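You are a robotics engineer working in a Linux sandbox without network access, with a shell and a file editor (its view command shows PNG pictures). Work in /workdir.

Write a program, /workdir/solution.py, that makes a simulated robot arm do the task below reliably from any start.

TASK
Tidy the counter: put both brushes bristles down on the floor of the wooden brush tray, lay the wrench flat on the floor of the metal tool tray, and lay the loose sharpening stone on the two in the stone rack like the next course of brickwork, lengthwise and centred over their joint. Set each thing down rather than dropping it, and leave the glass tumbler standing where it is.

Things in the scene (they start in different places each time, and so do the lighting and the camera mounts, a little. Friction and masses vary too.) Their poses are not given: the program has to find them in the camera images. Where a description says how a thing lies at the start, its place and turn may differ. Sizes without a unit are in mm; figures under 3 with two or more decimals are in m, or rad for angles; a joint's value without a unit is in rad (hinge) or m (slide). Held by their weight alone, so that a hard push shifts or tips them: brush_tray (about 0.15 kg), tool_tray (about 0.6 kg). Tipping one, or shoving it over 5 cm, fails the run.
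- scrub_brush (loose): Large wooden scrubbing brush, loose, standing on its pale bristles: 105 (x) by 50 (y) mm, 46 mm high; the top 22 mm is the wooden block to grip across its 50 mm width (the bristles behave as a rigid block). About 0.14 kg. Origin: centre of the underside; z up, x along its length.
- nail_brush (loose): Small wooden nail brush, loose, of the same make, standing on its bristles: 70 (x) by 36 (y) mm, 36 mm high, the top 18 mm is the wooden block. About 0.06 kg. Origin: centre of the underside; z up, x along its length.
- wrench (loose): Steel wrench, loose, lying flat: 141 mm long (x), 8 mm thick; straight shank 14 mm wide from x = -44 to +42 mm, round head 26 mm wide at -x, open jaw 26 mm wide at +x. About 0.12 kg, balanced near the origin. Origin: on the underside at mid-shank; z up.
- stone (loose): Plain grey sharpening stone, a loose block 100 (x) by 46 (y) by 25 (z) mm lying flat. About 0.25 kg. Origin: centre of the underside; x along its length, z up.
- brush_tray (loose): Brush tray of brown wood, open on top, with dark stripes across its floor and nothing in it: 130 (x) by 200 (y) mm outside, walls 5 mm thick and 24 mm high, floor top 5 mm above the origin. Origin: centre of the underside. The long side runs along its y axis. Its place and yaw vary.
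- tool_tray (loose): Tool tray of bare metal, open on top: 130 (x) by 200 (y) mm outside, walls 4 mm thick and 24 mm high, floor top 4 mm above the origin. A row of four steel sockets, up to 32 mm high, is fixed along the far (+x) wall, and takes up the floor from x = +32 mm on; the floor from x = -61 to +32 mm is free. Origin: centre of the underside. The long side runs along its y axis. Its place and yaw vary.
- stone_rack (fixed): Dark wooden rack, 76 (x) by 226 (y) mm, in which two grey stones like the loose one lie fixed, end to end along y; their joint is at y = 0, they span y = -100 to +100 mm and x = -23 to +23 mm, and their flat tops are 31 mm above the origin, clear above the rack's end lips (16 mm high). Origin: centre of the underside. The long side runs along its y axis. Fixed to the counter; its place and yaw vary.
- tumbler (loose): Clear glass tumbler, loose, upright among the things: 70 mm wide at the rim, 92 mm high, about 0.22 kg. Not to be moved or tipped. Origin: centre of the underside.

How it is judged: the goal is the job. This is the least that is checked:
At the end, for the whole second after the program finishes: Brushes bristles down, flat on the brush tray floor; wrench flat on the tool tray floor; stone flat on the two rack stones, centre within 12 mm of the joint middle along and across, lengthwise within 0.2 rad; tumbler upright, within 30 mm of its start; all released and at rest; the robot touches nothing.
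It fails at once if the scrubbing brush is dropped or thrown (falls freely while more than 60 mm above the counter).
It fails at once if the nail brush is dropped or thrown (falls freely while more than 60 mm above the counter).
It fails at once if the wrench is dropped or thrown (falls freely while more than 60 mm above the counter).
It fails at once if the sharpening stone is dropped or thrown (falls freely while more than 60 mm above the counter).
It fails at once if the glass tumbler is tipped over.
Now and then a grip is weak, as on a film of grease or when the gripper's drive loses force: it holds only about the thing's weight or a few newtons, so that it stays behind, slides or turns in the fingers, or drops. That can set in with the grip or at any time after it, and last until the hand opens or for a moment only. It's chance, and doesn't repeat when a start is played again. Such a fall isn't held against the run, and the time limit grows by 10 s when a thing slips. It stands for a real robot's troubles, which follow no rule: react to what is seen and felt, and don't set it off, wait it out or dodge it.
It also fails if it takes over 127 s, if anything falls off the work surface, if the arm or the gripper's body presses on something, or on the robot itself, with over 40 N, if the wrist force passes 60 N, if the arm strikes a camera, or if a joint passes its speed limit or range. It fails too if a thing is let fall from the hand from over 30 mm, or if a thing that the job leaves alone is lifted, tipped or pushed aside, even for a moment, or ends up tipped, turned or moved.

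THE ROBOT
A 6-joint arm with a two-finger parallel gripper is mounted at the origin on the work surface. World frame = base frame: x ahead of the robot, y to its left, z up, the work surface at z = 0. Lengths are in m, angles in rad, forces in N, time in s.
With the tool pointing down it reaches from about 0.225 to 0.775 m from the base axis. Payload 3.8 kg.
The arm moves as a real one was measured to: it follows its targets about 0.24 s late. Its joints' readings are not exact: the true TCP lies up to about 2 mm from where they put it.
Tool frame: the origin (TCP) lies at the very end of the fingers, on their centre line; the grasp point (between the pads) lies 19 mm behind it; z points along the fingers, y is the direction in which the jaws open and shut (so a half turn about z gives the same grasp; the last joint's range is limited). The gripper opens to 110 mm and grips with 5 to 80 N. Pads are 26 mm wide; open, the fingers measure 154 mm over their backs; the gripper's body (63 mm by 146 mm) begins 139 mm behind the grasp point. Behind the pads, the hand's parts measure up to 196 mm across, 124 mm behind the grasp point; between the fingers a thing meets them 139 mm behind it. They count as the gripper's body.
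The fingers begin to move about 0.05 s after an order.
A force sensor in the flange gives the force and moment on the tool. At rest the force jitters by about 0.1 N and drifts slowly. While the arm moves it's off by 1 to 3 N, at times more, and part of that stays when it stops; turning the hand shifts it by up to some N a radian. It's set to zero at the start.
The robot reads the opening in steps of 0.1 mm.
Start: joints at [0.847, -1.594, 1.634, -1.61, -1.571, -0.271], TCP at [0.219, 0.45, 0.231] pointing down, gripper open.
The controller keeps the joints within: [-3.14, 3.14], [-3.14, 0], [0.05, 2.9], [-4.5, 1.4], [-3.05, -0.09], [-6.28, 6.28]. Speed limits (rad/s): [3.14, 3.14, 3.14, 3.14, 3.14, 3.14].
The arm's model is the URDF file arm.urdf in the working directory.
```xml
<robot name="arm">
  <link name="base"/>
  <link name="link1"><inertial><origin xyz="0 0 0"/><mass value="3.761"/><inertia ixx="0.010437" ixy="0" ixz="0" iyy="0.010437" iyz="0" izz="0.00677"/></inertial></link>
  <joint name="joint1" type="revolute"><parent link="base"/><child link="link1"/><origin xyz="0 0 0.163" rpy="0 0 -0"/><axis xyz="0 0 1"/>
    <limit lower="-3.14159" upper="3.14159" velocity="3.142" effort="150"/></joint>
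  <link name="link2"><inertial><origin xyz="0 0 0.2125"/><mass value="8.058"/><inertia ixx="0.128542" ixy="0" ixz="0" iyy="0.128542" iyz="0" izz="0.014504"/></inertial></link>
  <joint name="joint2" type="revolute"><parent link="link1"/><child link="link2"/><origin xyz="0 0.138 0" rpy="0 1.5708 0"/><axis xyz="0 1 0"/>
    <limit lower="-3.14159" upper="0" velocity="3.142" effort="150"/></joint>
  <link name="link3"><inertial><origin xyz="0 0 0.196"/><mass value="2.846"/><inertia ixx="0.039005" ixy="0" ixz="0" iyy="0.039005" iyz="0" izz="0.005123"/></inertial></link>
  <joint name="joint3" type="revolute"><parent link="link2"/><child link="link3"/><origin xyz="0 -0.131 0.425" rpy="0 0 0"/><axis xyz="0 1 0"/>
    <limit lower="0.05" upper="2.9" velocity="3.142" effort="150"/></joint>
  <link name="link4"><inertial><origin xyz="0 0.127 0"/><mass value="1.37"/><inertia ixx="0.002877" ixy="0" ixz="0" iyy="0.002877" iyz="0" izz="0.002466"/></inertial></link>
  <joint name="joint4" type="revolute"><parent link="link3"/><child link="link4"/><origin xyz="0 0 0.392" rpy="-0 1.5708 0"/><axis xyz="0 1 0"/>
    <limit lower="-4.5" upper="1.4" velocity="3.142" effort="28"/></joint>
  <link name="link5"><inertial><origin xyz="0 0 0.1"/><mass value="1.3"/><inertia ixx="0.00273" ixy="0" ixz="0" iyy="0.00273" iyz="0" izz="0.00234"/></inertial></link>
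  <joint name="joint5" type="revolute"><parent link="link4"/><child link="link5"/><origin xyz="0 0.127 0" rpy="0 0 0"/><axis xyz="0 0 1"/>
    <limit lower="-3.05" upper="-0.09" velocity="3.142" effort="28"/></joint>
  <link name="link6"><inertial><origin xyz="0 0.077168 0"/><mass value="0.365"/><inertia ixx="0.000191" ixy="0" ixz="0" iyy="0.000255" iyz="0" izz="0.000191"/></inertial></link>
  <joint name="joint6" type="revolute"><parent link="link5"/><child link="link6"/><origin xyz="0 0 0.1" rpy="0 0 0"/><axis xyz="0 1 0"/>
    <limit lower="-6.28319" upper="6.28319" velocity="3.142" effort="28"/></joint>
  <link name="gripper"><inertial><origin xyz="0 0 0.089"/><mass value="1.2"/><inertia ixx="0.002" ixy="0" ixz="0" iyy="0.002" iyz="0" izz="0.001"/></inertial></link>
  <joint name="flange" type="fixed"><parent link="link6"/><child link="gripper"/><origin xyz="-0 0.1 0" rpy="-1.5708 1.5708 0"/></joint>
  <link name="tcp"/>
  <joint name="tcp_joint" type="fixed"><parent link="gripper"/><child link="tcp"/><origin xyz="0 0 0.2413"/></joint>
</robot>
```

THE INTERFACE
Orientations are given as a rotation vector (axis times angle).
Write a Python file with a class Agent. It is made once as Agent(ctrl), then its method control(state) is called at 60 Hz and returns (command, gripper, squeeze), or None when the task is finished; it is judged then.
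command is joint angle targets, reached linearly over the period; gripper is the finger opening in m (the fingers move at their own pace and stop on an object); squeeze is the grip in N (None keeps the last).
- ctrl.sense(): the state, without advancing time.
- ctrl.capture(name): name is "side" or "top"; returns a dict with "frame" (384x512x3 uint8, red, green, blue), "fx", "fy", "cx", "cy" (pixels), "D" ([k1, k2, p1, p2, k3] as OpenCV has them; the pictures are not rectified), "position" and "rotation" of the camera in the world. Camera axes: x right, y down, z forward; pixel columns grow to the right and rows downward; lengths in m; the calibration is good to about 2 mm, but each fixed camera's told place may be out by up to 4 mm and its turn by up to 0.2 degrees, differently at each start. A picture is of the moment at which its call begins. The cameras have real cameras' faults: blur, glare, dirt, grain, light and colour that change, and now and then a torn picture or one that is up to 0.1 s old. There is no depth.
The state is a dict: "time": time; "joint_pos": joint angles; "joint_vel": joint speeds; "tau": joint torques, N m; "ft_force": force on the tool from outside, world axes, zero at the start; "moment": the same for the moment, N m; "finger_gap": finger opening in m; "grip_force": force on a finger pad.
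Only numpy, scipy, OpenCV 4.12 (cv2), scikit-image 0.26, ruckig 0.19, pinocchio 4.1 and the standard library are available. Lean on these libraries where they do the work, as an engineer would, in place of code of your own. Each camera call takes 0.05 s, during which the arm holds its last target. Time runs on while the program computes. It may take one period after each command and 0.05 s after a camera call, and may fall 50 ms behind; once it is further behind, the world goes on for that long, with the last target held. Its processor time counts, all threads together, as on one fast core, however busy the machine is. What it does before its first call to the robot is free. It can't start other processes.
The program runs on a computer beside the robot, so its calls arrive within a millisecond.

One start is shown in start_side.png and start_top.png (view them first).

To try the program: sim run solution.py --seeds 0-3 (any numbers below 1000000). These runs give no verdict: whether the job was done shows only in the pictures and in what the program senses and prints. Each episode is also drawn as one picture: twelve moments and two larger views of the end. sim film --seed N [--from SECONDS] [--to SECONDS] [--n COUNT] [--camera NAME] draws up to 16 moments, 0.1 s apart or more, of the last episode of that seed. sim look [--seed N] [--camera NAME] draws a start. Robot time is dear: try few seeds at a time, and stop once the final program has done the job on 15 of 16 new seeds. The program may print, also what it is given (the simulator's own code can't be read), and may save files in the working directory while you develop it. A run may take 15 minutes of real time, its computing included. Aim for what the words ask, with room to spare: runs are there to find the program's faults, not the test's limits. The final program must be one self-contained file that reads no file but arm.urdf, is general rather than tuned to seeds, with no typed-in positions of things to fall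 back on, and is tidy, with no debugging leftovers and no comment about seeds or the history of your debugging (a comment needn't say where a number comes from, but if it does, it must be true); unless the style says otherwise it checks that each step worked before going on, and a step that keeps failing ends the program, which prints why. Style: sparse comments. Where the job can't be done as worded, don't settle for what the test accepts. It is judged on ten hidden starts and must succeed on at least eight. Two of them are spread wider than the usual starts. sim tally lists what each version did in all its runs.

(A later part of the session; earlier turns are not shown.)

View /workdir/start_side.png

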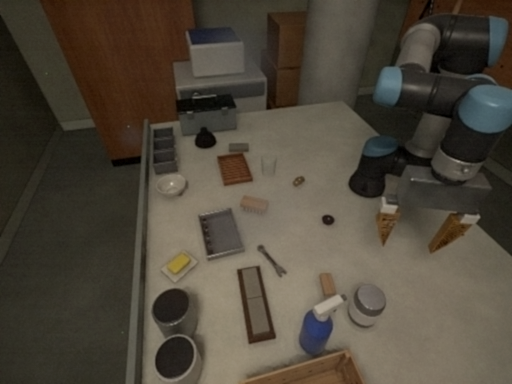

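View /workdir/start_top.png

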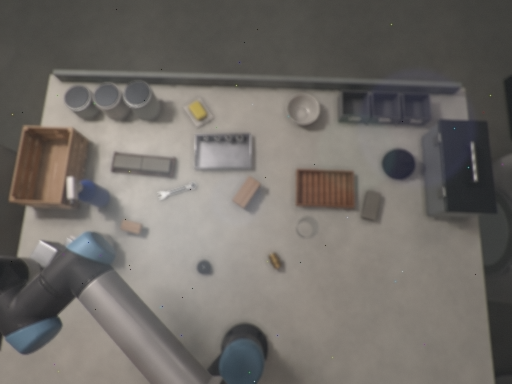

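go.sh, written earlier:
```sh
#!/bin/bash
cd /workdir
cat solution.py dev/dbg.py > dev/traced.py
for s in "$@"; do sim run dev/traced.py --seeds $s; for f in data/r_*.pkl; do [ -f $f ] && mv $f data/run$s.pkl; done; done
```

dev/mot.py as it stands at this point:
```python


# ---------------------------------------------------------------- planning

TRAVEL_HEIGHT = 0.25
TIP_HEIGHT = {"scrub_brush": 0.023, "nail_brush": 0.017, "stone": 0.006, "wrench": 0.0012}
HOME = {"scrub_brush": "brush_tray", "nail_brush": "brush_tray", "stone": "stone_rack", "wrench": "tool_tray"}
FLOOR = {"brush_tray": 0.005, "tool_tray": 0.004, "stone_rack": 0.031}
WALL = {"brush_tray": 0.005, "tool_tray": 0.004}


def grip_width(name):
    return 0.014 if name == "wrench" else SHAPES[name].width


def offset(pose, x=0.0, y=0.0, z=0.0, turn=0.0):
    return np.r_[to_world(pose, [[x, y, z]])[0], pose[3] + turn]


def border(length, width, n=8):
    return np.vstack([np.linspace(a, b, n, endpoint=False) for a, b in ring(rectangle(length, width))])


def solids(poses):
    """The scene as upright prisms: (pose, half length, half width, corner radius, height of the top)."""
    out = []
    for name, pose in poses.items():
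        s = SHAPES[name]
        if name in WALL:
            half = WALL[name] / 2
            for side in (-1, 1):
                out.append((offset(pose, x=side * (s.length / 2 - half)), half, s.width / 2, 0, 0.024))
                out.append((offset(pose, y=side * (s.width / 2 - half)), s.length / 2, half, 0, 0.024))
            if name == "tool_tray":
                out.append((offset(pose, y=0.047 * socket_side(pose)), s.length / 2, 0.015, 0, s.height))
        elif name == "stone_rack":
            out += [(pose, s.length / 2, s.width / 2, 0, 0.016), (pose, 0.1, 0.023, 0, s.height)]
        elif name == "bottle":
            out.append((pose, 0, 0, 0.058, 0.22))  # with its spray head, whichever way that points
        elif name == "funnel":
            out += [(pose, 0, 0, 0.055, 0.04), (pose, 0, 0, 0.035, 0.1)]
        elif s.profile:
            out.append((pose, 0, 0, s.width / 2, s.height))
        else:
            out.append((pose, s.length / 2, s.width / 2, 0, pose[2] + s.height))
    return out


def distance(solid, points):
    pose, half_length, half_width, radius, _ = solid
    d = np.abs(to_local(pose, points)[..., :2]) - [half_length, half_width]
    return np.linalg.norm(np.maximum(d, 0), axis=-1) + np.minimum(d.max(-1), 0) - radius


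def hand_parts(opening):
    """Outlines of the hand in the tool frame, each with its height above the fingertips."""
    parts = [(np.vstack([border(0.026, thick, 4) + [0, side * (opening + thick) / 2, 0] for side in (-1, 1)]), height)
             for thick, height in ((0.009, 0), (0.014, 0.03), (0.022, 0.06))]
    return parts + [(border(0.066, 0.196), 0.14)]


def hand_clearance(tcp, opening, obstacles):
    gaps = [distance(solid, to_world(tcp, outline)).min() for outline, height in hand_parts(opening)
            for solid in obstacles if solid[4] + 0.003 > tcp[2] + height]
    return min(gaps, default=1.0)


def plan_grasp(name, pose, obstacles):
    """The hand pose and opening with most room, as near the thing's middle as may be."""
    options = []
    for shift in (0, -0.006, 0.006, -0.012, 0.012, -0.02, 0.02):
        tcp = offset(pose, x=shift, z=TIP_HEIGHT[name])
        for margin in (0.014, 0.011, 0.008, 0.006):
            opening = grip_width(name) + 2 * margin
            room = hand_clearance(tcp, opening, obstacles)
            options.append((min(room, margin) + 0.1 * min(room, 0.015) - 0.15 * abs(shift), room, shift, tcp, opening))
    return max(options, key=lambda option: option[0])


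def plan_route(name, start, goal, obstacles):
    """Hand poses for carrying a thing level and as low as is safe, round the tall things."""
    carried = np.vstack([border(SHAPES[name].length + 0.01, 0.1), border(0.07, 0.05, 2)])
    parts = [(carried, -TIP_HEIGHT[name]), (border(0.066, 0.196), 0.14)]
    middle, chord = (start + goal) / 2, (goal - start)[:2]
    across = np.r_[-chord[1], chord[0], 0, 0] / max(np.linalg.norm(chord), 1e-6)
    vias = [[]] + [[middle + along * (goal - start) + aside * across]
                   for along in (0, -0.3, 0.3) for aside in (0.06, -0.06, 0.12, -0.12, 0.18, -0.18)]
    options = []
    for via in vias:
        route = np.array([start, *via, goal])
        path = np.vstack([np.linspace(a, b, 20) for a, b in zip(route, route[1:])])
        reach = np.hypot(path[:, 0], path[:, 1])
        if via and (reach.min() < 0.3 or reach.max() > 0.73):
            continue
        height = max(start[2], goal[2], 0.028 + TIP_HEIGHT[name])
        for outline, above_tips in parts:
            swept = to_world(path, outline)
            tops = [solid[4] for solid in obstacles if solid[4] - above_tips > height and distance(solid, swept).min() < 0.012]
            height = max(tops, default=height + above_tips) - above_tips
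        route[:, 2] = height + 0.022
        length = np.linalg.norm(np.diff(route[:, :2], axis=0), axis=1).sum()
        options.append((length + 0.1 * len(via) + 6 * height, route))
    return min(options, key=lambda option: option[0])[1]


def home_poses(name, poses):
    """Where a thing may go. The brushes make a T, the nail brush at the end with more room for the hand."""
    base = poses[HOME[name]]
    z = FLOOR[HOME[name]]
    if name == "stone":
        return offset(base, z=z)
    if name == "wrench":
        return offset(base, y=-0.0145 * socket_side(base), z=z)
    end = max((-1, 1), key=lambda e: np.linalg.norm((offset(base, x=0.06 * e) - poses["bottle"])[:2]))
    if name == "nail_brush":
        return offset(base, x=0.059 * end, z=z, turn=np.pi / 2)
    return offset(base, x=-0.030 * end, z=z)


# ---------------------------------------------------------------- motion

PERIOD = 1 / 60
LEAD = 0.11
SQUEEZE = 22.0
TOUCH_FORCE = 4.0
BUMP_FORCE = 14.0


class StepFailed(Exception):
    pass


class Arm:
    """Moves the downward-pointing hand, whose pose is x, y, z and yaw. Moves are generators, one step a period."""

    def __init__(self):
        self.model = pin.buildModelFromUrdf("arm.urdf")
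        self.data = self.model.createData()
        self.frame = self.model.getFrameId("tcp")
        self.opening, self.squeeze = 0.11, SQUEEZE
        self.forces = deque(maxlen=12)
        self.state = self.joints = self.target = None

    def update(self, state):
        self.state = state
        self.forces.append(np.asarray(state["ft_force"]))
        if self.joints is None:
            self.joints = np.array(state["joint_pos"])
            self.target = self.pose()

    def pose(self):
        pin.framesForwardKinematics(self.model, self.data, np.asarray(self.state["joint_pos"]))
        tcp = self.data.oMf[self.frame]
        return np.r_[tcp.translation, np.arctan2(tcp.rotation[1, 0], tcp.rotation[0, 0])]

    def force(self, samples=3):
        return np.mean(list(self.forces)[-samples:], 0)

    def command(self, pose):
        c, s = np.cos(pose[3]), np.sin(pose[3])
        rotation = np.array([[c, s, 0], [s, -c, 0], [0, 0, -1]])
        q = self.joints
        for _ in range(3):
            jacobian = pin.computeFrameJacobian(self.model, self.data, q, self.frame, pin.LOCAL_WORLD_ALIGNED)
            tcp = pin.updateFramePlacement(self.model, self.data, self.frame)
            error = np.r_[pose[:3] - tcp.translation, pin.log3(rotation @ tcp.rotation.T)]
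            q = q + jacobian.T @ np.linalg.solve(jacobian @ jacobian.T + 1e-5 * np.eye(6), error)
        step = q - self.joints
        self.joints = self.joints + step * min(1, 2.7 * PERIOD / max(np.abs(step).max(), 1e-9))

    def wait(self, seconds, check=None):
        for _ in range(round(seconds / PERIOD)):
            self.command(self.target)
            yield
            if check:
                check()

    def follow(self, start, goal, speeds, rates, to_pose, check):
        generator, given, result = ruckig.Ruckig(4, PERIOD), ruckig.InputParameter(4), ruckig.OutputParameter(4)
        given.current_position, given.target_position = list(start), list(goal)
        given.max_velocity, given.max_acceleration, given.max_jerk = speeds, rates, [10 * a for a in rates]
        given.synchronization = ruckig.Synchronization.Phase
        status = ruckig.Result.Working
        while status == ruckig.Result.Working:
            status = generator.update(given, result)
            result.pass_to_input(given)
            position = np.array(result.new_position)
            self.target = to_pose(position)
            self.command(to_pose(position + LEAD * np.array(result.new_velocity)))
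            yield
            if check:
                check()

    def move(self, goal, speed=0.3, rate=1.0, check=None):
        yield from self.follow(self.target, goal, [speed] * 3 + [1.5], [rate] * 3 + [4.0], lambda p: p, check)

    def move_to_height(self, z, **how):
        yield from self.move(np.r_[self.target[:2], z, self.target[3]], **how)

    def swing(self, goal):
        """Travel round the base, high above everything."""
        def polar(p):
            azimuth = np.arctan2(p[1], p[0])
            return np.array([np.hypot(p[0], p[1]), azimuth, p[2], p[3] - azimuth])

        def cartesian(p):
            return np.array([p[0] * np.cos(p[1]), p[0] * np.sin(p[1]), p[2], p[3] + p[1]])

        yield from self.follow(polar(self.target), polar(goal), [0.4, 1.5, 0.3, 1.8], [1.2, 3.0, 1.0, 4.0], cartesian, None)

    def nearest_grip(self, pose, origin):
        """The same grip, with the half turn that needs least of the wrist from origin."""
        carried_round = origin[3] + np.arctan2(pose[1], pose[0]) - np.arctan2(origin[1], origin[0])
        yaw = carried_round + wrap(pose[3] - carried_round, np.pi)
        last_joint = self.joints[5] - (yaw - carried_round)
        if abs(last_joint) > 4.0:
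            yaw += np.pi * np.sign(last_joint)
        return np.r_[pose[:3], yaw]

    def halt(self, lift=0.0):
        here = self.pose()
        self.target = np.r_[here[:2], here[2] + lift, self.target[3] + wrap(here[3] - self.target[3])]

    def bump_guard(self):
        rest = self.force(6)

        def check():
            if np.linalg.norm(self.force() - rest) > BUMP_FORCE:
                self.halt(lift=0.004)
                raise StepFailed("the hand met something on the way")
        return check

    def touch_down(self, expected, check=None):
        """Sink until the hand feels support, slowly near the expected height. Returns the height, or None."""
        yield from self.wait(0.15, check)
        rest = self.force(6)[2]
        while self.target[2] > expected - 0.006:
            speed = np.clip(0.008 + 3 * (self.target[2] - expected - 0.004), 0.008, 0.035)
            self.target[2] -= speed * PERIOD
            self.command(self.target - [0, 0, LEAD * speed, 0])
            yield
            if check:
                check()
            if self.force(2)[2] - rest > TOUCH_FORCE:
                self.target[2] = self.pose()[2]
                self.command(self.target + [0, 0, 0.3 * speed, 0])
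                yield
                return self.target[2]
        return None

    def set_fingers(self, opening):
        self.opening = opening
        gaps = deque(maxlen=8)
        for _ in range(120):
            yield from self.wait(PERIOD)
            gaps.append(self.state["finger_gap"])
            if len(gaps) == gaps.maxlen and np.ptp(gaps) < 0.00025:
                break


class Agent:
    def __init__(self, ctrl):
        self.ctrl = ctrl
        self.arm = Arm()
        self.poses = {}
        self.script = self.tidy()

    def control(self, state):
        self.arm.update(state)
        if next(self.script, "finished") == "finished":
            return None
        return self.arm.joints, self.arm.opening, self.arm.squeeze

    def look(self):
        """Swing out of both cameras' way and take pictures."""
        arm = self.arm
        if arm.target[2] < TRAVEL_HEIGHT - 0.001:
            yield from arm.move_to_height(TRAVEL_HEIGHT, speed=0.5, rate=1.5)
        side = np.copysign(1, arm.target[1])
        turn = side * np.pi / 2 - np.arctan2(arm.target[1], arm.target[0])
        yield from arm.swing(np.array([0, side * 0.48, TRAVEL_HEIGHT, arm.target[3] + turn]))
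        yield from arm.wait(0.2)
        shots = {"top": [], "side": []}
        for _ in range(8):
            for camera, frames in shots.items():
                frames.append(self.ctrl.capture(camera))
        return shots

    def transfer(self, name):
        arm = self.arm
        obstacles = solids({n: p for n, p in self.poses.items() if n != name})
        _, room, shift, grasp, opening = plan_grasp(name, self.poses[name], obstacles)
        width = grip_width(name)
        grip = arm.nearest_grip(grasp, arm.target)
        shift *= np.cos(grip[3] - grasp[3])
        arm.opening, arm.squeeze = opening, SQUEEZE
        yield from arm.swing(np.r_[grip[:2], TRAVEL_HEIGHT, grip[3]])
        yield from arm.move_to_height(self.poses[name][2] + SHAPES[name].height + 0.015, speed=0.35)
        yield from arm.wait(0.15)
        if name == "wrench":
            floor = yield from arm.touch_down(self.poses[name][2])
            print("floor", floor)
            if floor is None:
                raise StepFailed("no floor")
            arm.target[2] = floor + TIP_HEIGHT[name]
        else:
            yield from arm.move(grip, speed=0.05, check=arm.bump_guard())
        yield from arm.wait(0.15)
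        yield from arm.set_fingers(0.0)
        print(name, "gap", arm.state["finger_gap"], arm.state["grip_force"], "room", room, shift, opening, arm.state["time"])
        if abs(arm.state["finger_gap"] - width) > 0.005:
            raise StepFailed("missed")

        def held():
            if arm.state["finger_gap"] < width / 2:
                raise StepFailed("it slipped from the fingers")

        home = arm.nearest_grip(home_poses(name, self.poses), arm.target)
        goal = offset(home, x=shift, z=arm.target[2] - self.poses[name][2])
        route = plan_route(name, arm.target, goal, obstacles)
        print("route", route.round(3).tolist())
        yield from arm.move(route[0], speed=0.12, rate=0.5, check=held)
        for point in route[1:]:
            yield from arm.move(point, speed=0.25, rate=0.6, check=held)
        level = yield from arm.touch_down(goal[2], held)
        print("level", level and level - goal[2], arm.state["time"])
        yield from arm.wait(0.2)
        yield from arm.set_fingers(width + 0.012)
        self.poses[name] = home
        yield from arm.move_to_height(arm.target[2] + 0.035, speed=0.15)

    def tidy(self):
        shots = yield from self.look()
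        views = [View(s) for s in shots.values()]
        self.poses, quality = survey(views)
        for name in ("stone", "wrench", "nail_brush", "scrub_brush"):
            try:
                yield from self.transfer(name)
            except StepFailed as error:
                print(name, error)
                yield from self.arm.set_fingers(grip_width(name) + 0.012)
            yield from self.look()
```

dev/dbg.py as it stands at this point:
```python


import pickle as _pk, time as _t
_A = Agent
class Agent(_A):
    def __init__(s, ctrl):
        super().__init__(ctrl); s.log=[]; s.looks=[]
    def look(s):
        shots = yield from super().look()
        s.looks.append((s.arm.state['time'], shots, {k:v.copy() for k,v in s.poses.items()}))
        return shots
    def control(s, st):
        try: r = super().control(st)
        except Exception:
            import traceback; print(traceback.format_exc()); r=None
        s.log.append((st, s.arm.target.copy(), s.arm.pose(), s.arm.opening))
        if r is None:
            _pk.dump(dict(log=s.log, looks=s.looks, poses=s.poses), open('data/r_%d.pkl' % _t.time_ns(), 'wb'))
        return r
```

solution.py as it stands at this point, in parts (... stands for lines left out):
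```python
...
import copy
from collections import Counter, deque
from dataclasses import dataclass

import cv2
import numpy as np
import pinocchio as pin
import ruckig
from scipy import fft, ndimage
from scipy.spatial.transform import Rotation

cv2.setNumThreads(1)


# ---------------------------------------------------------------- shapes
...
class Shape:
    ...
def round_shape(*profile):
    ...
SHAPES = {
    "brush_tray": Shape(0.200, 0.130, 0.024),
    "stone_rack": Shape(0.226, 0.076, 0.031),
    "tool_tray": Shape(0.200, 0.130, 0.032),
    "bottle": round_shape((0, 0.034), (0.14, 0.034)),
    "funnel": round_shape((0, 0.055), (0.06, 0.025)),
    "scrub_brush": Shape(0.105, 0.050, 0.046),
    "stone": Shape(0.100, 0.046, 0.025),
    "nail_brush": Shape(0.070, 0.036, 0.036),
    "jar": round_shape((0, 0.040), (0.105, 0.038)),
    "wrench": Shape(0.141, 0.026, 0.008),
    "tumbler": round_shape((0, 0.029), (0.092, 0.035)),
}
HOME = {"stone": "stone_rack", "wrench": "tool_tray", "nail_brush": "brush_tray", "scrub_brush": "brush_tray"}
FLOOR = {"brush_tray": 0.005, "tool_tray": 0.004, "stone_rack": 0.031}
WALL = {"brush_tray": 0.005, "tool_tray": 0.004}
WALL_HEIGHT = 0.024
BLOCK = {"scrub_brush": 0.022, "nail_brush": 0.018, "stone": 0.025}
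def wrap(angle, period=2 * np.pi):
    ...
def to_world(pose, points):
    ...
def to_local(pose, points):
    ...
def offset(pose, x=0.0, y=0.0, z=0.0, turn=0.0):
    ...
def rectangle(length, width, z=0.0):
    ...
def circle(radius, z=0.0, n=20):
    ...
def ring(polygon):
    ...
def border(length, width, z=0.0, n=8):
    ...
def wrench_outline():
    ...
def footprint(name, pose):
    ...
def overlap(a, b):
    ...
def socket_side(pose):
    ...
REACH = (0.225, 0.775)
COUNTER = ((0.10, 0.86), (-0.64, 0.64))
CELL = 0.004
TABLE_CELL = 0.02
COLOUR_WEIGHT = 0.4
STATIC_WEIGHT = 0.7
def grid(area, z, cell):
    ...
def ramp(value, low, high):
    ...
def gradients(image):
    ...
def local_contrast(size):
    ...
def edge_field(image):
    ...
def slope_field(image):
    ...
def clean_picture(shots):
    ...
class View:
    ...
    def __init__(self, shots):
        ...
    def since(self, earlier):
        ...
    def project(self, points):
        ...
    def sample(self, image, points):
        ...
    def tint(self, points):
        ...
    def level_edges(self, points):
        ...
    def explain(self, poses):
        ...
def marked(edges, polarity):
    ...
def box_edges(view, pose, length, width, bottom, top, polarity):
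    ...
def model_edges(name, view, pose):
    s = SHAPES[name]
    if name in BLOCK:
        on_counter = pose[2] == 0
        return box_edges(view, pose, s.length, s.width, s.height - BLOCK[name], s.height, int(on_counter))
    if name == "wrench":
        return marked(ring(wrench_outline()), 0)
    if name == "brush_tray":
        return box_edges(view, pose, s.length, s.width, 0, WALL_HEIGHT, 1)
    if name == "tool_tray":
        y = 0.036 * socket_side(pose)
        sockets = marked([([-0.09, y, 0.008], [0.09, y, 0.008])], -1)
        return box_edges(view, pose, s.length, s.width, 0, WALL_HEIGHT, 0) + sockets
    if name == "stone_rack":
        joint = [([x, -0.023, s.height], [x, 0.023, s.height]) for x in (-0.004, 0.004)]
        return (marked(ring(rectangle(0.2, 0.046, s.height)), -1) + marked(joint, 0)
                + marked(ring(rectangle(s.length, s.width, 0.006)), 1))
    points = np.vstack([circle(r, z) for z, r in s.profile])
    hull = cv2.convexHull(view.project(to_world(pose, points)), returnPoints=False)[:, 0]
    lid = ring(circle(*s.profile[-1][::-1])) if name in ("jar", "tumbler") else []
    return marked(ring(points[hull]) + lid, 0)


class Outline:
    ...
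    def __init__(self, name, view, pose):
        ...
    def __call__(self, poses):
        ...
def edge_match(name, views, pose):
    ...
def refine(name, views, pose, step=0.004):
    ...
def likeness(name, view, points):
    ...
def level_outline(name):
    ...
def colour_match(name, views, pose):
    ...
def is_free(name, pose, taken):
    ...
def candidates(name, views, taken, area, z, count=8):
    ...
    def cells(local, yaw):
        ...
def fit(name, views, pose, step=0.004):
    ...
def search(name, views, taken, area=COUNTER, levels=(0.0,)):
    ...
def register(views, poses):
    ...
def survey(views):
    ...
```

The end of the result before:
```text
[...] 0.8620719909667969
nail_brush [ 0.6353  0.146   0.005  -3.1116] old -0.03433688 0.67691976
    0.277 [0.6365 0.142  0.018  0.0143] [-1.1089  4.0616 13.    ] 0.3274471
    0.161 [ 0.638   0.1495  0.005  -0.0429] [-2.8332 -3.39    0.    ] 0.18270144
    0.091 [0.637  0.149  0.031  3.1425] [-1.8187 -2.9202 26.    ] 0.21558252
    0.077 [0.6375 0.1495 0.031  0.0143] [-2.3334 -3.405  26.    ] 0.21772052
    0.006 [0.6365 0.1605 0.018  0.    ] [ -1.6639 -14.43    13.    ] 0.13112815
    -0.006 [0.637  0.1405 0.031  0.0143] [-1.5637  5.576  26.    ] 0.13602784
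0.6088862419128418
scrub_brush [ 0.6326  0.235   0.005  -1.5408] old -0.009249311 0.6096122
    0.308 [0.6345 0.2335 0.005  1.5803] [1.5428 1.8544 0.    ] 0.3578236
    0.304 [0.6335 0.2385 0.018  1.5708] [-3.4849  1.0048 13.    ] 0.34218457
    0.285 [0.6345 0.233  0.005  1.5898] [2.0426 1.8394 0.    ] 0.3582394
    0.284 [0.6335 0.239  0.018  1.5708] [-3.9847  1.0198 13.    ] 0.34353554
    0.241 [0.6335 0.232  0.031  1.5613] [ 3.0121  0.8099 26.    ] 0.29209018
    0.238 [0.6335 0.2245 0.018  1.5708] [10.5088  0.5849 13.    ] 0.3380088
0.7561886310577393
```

```bash
cd /workdir; python - <<'E'
s=open('solution.py').read()
s=s.replace('''    if name in BLOCK:
        on_counter = pose[2] == 0
        return box_edges(view, pose, s.length, s.width, s.height - BLOCK[name], s.height, int(on_counter))
''','''    if name in BLOCK and pose[2] == 0:
        return box_edges(view, pose, s.length, s.width, s.height - BLOCK[name], s.height, 1)
    if name in BLOCK:
        return marked(ring(rectangle(s.length, s.width, s.height)), 0)
''')
s=s.replace("from scipy import fft, ndimage","from scipy import fft, ndimage, optimize")
s+='''# ---------------------------------------------------------------- planning

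TIP_HEIGHT = {"scrub_brush": 0.023, "nail_brush": 0.017, "stone": 0.006, "wrench": 0.0012}
CARRY_GAP = 0.022


def grip_width(name):
    return 0.014 if name == "wrench" else SHAPES[name].width


@dataclass(frozen=True)
class Solid:
    """An upright prism on the counter: a rectangle widened all round by a radius."""
    pose: np.ndarray
    length: float
    width: float
    top: float
    radius: float = 0.0

    def distance(self, points):
        d = np.abs(to_local(self.pose, points)[..., :2]) - [self.length / 2, self.width / 2]
        return np.linalg.norm(np.maximum(d, 0), axis=-1) + np.minimum(d.max(-1), 0) - self.radius


def solids(poses, without):
    out = []
    for name, pose in poses.items():
        s = SHAPES[name]
        if name == without:
            continue
        if name in WALL:
            wall = WALL[name]
            out.append(Solid(pose, s.length, s.width, FLOOR[name]))
            for side in (-0.5, 0.5):
                out.append(Solid(offset(pose, x=side * (s.length - wall)), wall, s.width, WALL_HEIGHT))
                out.append(Solid(offset(pose, y=side * (s.width - wall)), s.length, wall, WALL_HEIGHT))
            if name == "tool_tray":
                out.append(Solid(offset(pose, y=0.047 * socket_side(pose)), s.length, 0.03, s.height))
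        elif name == "stone_rack":
            out += [Solid(pose, s.length, s.width, 0.006), Solid(pose, 0.2, 0.046, s.height)]
            out += [Solid(offset(pose, x=x), 0.013, s.width, 0.016) for x in (-0.1065, 0.1065)]
        elif name == "bottle":
            out.append(Solid(pose, 0, 0, 0.22, 0.058))  # with its spray head, whichever way that points
        elif name == "funnel":
            out += [Solid(pose, 0, 0, 0.04, 0.055), Solid(pose, 0, 0, 0.1, 0.035)]
        elif s.profile:
            out.append(Solid(pose, 0, 0, s.height, s.width / 2))
        else:
            out.append(Solid(pose, s.length, s.width, pose[2] + s.height))
    return out


def resting(name, pose, obstacles):
    """The height and slope at which a thing would lie: the lowest plane over what is beneath it."""
    half_length, half_width = SHAPES[name].length / 2 - 0.003, grip_width(name) / 2 - 0.003
    x, y = np.meshgrid(np.linspace(-half_length, half_length, 36), np.linspace(-half_width, half_width, 11))
    local = np.c_[x.ravel(), y.ravel(), np.zeros(x.size)]
    points = to_world(pose, local)
    ground = np.max([solid.top * (solid.distance(points) < 0) for solid in obstacles if solid.top < 0.08], 0)
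    if np.ptp(ground) == 0:
        return ground[0], 0.0
    plane = optimize.linprog([0, 0, 1], -(local + [0, 0, 1]), -ground, bounds=(None, None)).x
    return plane[2], np.hypot(*plane[:2])


def hand_clearance(tcp, opening, obstacles, floor=0.0):
    """The least sideways gap between the hand and whatever rises above the floor it works on."""
    parts = [(np.vstack([border(0.026, thick, 0, 4) + [0, side * (opening + thick) / 2, 0] for side in (-1, 1)]), height)
             for thick, height in ((0.009, 0), (0.014, 0.03), (0.022, 0.06))] + [(border(0.066, 0.196), 0.14)]
    return min([solid.distance(to_world(tcp, outline)).min() for outline, height in parts
                for solid in obstacles if solid.top > max(tcp[2] + height - 0.003, floor + 0.001)], default=1.0)


@dataclass(frozen=True)
class Grasp:
    tcp: np.ndarray
    opening: float
    room: float
    merit: float


def plan_grasp(name, pose, obstacles):
    """The grip that leaves most room on both sides of the fingers, as near the thing's middle as may be."""
    options = []
    for shift in (0, -0.006, 0.006, -0.012, 0.012, -0.02, 0.02, -0.028, 0.028):
        if abs(shift) > SHAPES[name].length / 2 - 0.014:
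            continue
        tcp = offset(pose, x=shift, z=TIP_HEIGHT[name])
        for margin in (0.014, 0.011, 0.008, 0.005):
            opening = grip_width(name) + 2 * margin
            room = hand_clearance(tcp, opening, obstacles, pose[2])
            merit = min(room, margin) + 0.1 * min(room, 0.015) - 0.2 * abs(shift)
            options.append(Grasp(tcp, opening, room, merit))
    return max(options, key=lambda grasp: grasp.merit)


def plan_route(name, start, goal, obstacles, hang):
    """Hand poses for carrying a thing that hangs so far below the fingertips: level, low, round the tall things."""
    s = SHAPES[name]
    body = np.vstack([border(s.length + 0.004, s.width), border(s.length / 2, s.width / 2)])
    parts = [(body, -hang), (border(0.026, grip_width(name) + 0.04), 0), (border(0.066, 0.196), 0.14)]
    chord = goal - start
    across = np.r_[-chord[1], chord[0], 0, 0] / max(np.linalg.norm(chord[:2]), 1e-6)
    detours = [[start + along * chord + aside * across]
               for along in (0.5, 0.2, 0.8) for aside in (0.06, -0.06, 0.12, -0.12, 0.18, -0.18)]
    options = []
    for via in [[]] + detours:
        route = np.array([start, *via, goal])
        path = np.vstack([np.linspace(a, b, int(np.linalg.norm((b - a) * [1, 1, 0, 0.1]) / 0.015) + 2)
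                          for a, b in zip(route, route[1:])])
        reach = np.hypot(path[:, 0], path[:, 1])
        if via and (reach.min() < 0.33 or reach.max() > 0.73):
            continue
        height = max(start[2], goal[2], 0.028 + hang)
        for outline, above_tips in parts:
            swept = to_world(path, outline)
            for solid in obstacles:
                margin = 0.018 if solid.top > 0.08 else 0.01
                if solid.top - above_tips > height and solid.distance(swept).min() < margin:
                    height = solid.top - above_tips
        route[:, 2] = height + CARRY_GAP
        length = np.linalg.norm(np.diff(route[:, :2], axis=0), axis=1).sum()
        options.append((length + 0.15 * len(via) + 8 * height, route))
    return min(options, key=lambda option: option[0])[1]


def home_pose(name, poses):
    """Where a thing goes. The brushes make a T, with the nail brush at the end farther from the tall bottle."""
    base, z = poses[HOME[name]], FLOOR[HOME[name]]
    if name == "stone":
        return offset(base, z=z)
    if name == "wrench":
        return offset(base, y=-0.0145 * socket_side(base), z=z)
    end = max((-1, 1), key=lambda e: np.linalg.norm((offset(base, x=0.06 * e) - poses["bottle"])[:2]))
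    if name == "nail_brush":
        return offset(base, x=0.059 * end, z=z, turn=np.pi / 2)
    return offset(base, x=-0.029 * end, z=z)


def is_home(name, pose, poses):
    home = home_pose(name, poses)
    along, across, up = np.abs(to_local(home, pose[:3]))
    turn = abs(wrap(pose[3] - home[3], np.pi))
    limits = {"stone": (0.007, 0.007, 0.12), "wrench": (0.025, 0.025, 0.35)}.get(name, (0.012, 0.02, 0.2))
    return up < 0.002 and bool(np.all(np.array([along, across, turn]) < limits))


# ---------------------------------------------------------------- moving

PERIOD = 1 / 60
LEAD = 0.11  # targets run this far ahead, which takes out about half of the arm's lag
TRAVEL_HEIGHT = 0.25
SQUEEZE = 25.0
FINGER_SPEED = 0.1
TOUCH_FORCE = 4.0
PRESS_FORCE = 10.0
BUMP_FORCE = 10.0


class StepFailed(Exception):
    pass


class Arm:
    """Moves the downward-pointing hand. Moves are generators that take one step a period and run a check."""

    def __init__(self):
        self.model = pin.buildModelFromUrdf("arm.urdf")
        self.data = self.model.createData()
        self.frame = self.model.getFrameId("tcp")
        self.opening = 0.11
        self.forces = deque(maxlen=8)
        self.state = self.joints = self.target = None

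    def update(self, state):
        self.state = state
        self.forces.append(np.asarray(state["ft_force"]))
        if self.joints is None:
            self.joints = np.array(state["joint_pos"])
            self.target = self.pose()

    def pose(self):
        pin.framesForwardKinematics(self.model, self.data, np.asarray(self.state["joint_pos"]))
        tcp = self.data.oMf[self.frame]
        return np.r_[tcp.translation, np.arctan2(tcp.rotation[1, 0], tcp.rotation[0, 0])]

    def force(self, samples):
        return np.mean(list(self.forces)[-samples:], 0)

    def step(self, pose, check=None):
        c, s = np.cos(pose[3]), np.sin(pose[3])
        rotation = np.array([[c, s, 0], [s, -c, 0], [0, 0, -1]])
        q = self.joints
        for _ in range(3):
            jacobian = pin.computeFrameJacobian(self.model, self.data, q, self.frame, pin.LOCAL_WORLD_ALIGNED)
            tcp = pin.updateFramePlacement(self.model, self.data, self.frame)
            error = np.r_[pose[:3] - tcp.translation, pin.log3(rotation @ tcp.rotation.T)]
            q = q + jacobian.T @ np.linalg.solve(jacobian @ jacobian.T + 1e-5 * np.eye(6), error)
        change = q - self.joints
        self.joints = self.joints + change * min(1, 2.7 * PERIOD / max(np.abs(change).max(), 1e-9))
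        yield
        if check:
            check()

    def wait(self, seconds, check=None):
        for _ in range(round(seconds / PERIOD)):
            yield from self.step(self.target, check)

    def follow(self, start, goal, speeds, rates, to_pose=np.array, check=None):
        generator, given, result = ruckig.Ruckig(4, PERIOD), ruckig.InputParameter(4), ruckig.OutputParameter(4)
        given.current_position, given.target_position = list(start), list(goal)
        given.max_velocity, given.max_acceleration, given.max_jerk = speeds, rates, [10 * a for a in rates]
        given.synchronization = ruckig.Synchronization.Phase
        status = ruckig.Result.Working
        while status == ruckig.Result.Working:
            status = generator.update(given, result)
            result.pass_to_input(given)
            position = np.array(result.new_position)
            self.target = to_pose(position)
            yield from self.step(to_pose(position + LEAD * np.array(result.new_velocity)), check)

    def move(self, goal, speed, rate=1.0, check=None):
        yield from self.follow(self.target, goal, [speed] * 3 + [1.5], [rate] * 3 + [4.0], check=check)

    def move_to_height(self, z, speed, rate=1.0, check=None):
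        yield from self.move(np.r_[self.target[:2], z, self.target[3]], speed, rate, check)

    def swing(self, goal):
        """Travel round the base, high above everything."""
        def polar(p):
            azimuth = np.arctan2(p[1], p[0])
            return np.array([np.hypot(p[0], p[1]), azimuth, p[2], p[3] - azimuth])

        def cartesian(p):
            return np.array([p[0] * np.cos(p[1]), p[0] * np.sin(p[1]), p[2], p[3] + p[1]])

        yield from self.follow(polar(self.target), polar(goal), [0.4, 1.5, 0.3, 1.8], [1.2, 3.0, 1.0, 4.0], cartesian)

    def nearest_grip(self, pose):
        """The same grip, with the half turn that asks least of the last joint and keeps it in range."""
        unturned = self.target[3] + np.arctan2(pose[1], pose[0]) - np.arctan2(self.target[1], self.target[0])
        turn = wrap(pose[3] - unturned, np.pi)
        if abs(self.joints[5] - turn) > 4.5:
            turn += np.copysign(np.pi, self.joints[5])
        return np.r_[pose[:3], unturned + turn]

    def steady_force(self, check=None):
        yield from self.wait(0.2, check)
        return self.force(6)

    def sink(self, bottom, rest, limit, expected=None, check=None):
        """Go down to a height, slowly near an expected contact. Returns whether something stopped the hand."""
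        while self.target[2] > bottom:
            speed = np.clip(3 * (self.target[2] - bottom), 0.015, 0.045)
            if expected is not None:
                speed = np.clip(0.008 + 3 * (self.target[2] - expected - 0.003), 0.008, 0.04)
            self.target[2] = max(self.target[2] - speed * PERIOD, bottom)
            yield from self.step(self.target - [0, 0, LEAD * speed, 0], check)
            if self.force(2)[2] - rest[2] > limit:
                self.target[2] = self.pose()[2]
                yield from self.step(self.target + [0, 0, 0.3 * speed, 0])
                return True
        return False

    def set_fingers(self, opening):
        """Move the fingers gently, until they stand still."""
        self.opening = self.state["finger_gap"]
        gaps = deque(maxlen=8)
        for _ in range(120):
            self.opening += np.clip(opening - self.opening, -FINGER_SPEED * PERIOD, FINGER_SPEED * PERIOD)
            yield from self.wait(PERIOD)
            gaps.append(self.state["finger_gap"])
            if len(gaps) == gaps.maxlen and np.ptp(gaps) < 0.00025:
                break
        self.opening = opening


# ---------------------------------------------------------------- the job

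FRAMES = 8
MOST_TRIES = 4


class GiveUp(Exception):
    pass


class Agent:
    def __init__(self, ctrl):
        self.ctrl = ctrl
        self.arm = Arm()
        self.poses, self.first_views, self.matches = {}, [], {}
        self.script = self.tidy()

    def control(self, state):
        self.arm.update(state)
        try:
            next(self.script)
        except StopIteration:
            print("Done: everything is in its place.")
            return None
        except GiveUp as reason:
            print(f"Stopping: {reason}.")
            return None
        return self.arm.joints, self.arm.opening, SQUEEZE

    def tidy(self):
        yield from self.first_look()
        tries = Counter()
        while waiting := [name for name in HOME if not is_home(name, self.poses[name], self.poses)]:
            grasps = {name: plan_grasp(name, self.poses[name], solids(self.poses, name)) for name in waiting}
            name = max(waiting, key=lambda n: min(grasps[n].merit, 0.01) - 0.004 * tries[n])
            if tries[name] == MOST_TRIES:
                raise GiveUp(f"the {name} is not in its place after {MOST_TRIES} tries")
            tries[name] += 1
            set_down = None
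            try:
                set_down = yield from self.transfer(name, grasps[name])
            except StepFailed as reason:
                print(f"{self.arm.state['time']:.1f} s, {name}: {reason}.")
            yield from self.review(name, set_down)

    def look(self):
        """Swing out of both cameras' way and take pictures."""
        arm = self.arm
        yield from arm.move_to_height(TRAVEL_HEIGHT, speed=0.5, rate=1.5)
        side = np.copysign(1, arm.target[1])
        turn = side * np.pi / 2 - np.arctan2(arm.target[1], arm.target[0])
        yield from arm.swing(np.array([0, side * 0.48, TRAVEL_HEIGHT, arm.target[3] + turn]))
        yield from arm.wait(0.2)
        shots = [[self.ctrl.capture(camera) for camera in ("top", "side")] for _ in range(FRAMES)]
        return list(zip(*shots))

    def first_look(self):
        shots = yield from self.look()
        self.first_views = [View(s) for s in shots]
        self.poses, quality = survey(self.first_views)
        print({n: np.round(q, 2).tolist() for n, q in quality.items()})
        self.matches = {name: edge_match(name, self.first_views, self.poses[name]) for name in HOME}

    def review(self, name, set_down):
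        shots = yield from self.look()
        if set_down is not None:
            self.poses[name] = set_down
            return
        views = [View(s) for s in shots]
        for view, first in zip(views, self.first_views):
            view.eye = first.eye
        others = {n: p for n, p in self.poses.items() if n != name and n not in FLOOR}
        for view in views:
            view.explain(others)
        pose, match = refine(name, views, self.poses[name])
        print("stayed?", match, self.matches[name])
        if match < 0.7 * self.matches[name]:
            fresh = [view.since(first) for view, first in zip(views, self.first_views)]
            obstacles = solids(self.poses, name)
            fits = []
            for _, pose in search(name, fresh, others, levels=(0.0, 0.015, 0.031)):
                z, _ = resting(name, pose, obstacles)
                if abs(z - pose[2]) < 0.01:
                    fits.append(fit(name, fresh, np.r_[pose[:2], z, pose[3]]))
            score, pose = max(fits, key=lambda pair: pair[0])
            print("found", score, pose)
        self.poses[name] = pose
        self.matches[name] = edge_match(name, views, pose)

    def transfer(self, name, grasp):
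        """Move a thing to its place. Returns its new pose if touch confirms it, else None."""
        arm, pose = self.arm, self.poses[name]
        obstacles = solids(self.poses, name)
        yield from self.pick(name, grasp)
        origin = arm.target.copy()
        in_hand = to_local(origin, pose[:3])
        hang = -in_hand[2] + resting(name, pose, obstacles)[1] * SHAPES[name].length / 2
        home = arm.nearest_grip(home_pose(name, self.poses))
        goal = offset(home, x=-in_hand[0], z=-in_hand[2])

        def held():
            if arm.state["finger_gap"] < grip_width(name) / 2:
                raise StepFailed("it slipped from the fingers")

        yield from self.carry(plan_route(name, origin, goal, obstacles, hang), held)
        too_high = yield from self.lower(goal[2], held)
        print(name, "level", too_high, arm.state["time"])
        if too_high > 0.014:
            yield from self.carry(plan_route(name, arm.target, origin, obstacles, hang + too_high), held)
            yield from self.lower(origin[2], held)
            yield from self.release(name)
            raise StepFailed("it would not go down into its place, so it was taken back")
        yield from self.release(name)
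        return home if abs(too_high) < 0.003 else None

    def pick(self, name, grasp):
        arm, pose = self.arm, self.poses[name]
        grip = arm.nearest_grip(grasp.tcp)
        arm.opening = grasp.opening
        yield from arm.swing(np.r_[grip[:2], TRAVEL_HEIGHT, grip[3]])
        near = [solid.top for solid in solids(self.poses, name) if solid.top < 0.08 and solid.distance(grip[:3]) < 0.05]
        yield from arm.move_to_height(max([pose[2] + SHAPES[name].height, *near]) + 0.012, speed=0.35)
        rest = yield from arm.steady_force()
        if name == "wrench":  # too thin to grip by dead reckoning, so the fingertips feel for the floor
            touched = yield from arm.sink(pose[2] - 0.006, rest, TOUCH_FORCE, expected=pose[2])
            arm.target[2] += TIP_HEIGHT[name] * touched
        elif (yield from arm.sink(grip[2], rest, BUMP_FORCE)):
            arm.target[2] += 0.002
        if arm.target[2] > pose[2] + SHAPES[name].height - 0.003:
            raise StepFailed("the fingers landed on something")
        yield from arm.wait(0.1)
        yield from arm.set_fingers(0.0)
        gap, force = arm.state["finger_gap"], arm.state["grip_force"]
        print(name, "gap", gap, force, arm.state["time"])
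        if abs(gap + 0.002 - grip_width(name)) > 0.006 or force < SQUEEZE / 2:
            yield from arm.set_fingers(grasp.opening)
            raise StepFailed(f"poor grip, {gap * 1000:.0f} mm wide at {force:.0f} N")

    def carry(self, route, held):
        yield from self.arm.move(route[0], speed=0.12, rate=0.5, check=held)
        for point in route[1:]:
            yield from self.arm.move(point, speed=0.25, rate=0.6, check=held)

    def lower(self, expected, held):
        """Set the load on its support. Returns how much higher than expected that was."""
        arm = self.arm
        rest = yield from arm.steady_force(held)
        yield from arm.sink(expected - 0.006, rest, TOUCH_FORCE, expected, held)
        if arm.target[2] > expected + 0.003:  # it may hang askew, and a light press levels it
            yield from arm.wait(0.2, held)
            yield from arm.sink(expected - 0.006, rest, PRESS_FORCE, expected, held)
        return arm.target[2] - expected

    def release(self, name):
        arm = self.arm
        yield from arm.wait(0.15)
        yield from arm.set_fingers(grip_width(name) + 0.011)
        yield from arm.move_to_height(arm.target[2] + SHAPES[name].height - TIP_HEIGHT[name] + 0.005, speed=0.12)
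'''
open('solution.py','w').write(s)
E
sed -i "s/s.looks.append((s.arm.state\['time'\], shots,/s.looks.append((s.arm.state['time'], dict(zip(('top','side'),shots)),/" dev/dbg.py
dev/go.sh 20 11 23 2>&1 | cut -c1-400
```

```text
seed 20: ran (59.42 s, 1.22 s of it while the program computed)
  peaks (forces smoothed over 0.04 s; joint_speed as a share of its limit): {'wrist_N': 9.12, 'joint_speed': 0.51}
  printed:
    {'brush_tray': [0.5899999737739563, 1.590000033378601], 'stone_rack': [0.49000000953674316, 0.4099999964237213], 'tool_tray': [0.3199999928474426, 0.20000000298023224], 'bottle': [0.3199999928474426, 0.5400000214576721], 'funnel': [0.5600000023841858, 0.46000000834465027], 'scrub_brush': [0.6399999856948853, 0.5099999904632568], 'stone': [0.6200000047683716, 0.5699999928474426], 'nail_brush': 
    wrench gap 0.011550000000000001 24.979655519127846 8.3667
    wrench level -1.445645181171254e-05 12.75
    nail_brush gap 0.03454 24.55856605615736 21.2
    nail_brush level -8.425110928049137e-05 27.3333
    scrub_brush gap 0.04818 24.98799506201408 35.5167
    scrub_brush level -3.5423942469671454e-06 40.8
    stone gap 0.044000000000000004 24.99961221736612 49.0667
    stone level -3.1549339519175434e-05 53.7
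    Done: everything is in its place.
seed 20 drawn, picture: /workdir/pics/film_40_20.png
1 run
seed 11: ran (60.49 s, 1.34 s of it while the program computed)
  peaks (forces smoothed over 0.04 s; joint_speed as a share of its limit): {'wrist_N': 8.71, 'joint_speed': 0.55}
  printed:
    {'brush_tray': [0.4399999976158142, 1.440000057220459], 'stone_rack': [0.3199999928474426, 0.3199999928474426], 'tool_tray': [0.25999999046325684, 0.07000000029802322], 'bottle': [0.3499999940395355, 0.5600000023841858], 'funnel': [0.36000001430511475, 0.3499999940395355], 'scrub_brush': [0.4099999964237213, 0.33000001311302185], 'stone': [0.5899999737739563, 0.5], 'nail_brush': [0.27000001072
    stone gap 0.04411 24.96049152623584 8.5667
    stone level 6.773630092613697e-05 13.4
    wrench gap 0.011550000000000001 24.982798509299755 22.7167
    wrench level -3.120375545802648e-05 26.8
    nail_brush gap 0.03388 24.999207905339063 35.3167
    nail_brush level -6.522613263452645e-05 41.4
    scrub_brush gap 0.04829 24.947286436760407 50.0833
    scrub_brush level -0.0003924462993236434 54.9833
    Done: everything is in its place.
seed 11 drawn, picture: /workdir/pics/film_41_11.png
1 run
seed 23: ran (61.02 s, 1.5 s of it while the program computed)
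  peaks (forces smoothed over 0.04 s; joint_speed as a share of its limit): {'wrist_N': 10.11, 'joint_speed': 0.51}
  printed:
    {'brush_tray': [0.5199999809265137, 0.3199999928474426], 'stone_rack': [0.5600000023841858, 0.3100000023841858], 'tool_tray': [0.38999998569488525, 0.25], 'bottle': [0.3199999928474426, 0.5199999809265137], 'funnel': [0.5199999809265137, 0.550000011920929], 'scrub_brush': [0.5799999833106995, 0.4099999964237213], 'stone': [0.3799999952316284, 0.10000000149011612], 'nail_brush': [0.639999985694
    stone gap 0.04411 24.960813797979426 8.6833
    stone level 7.001075829430464e-05 13.6333
    wrench gap 0.011550000000000001 24.99965138733387 22.925
    wrench level 5.105765761053566e-06 27.2917
    nail_brush gap 0.03388 25.000009699305963 36.175
    nail_brush level -9.15263657268843e-05 40.275
    scrub_brush gap 0.04818 24.983546199787092 49.375
    scrub_brush level 1.3581398900976843e-05 55.4583
    Done: everything is in its place.
seed 23 drawn, picture: /workdir/pics/film_42_23.png
1 run
```

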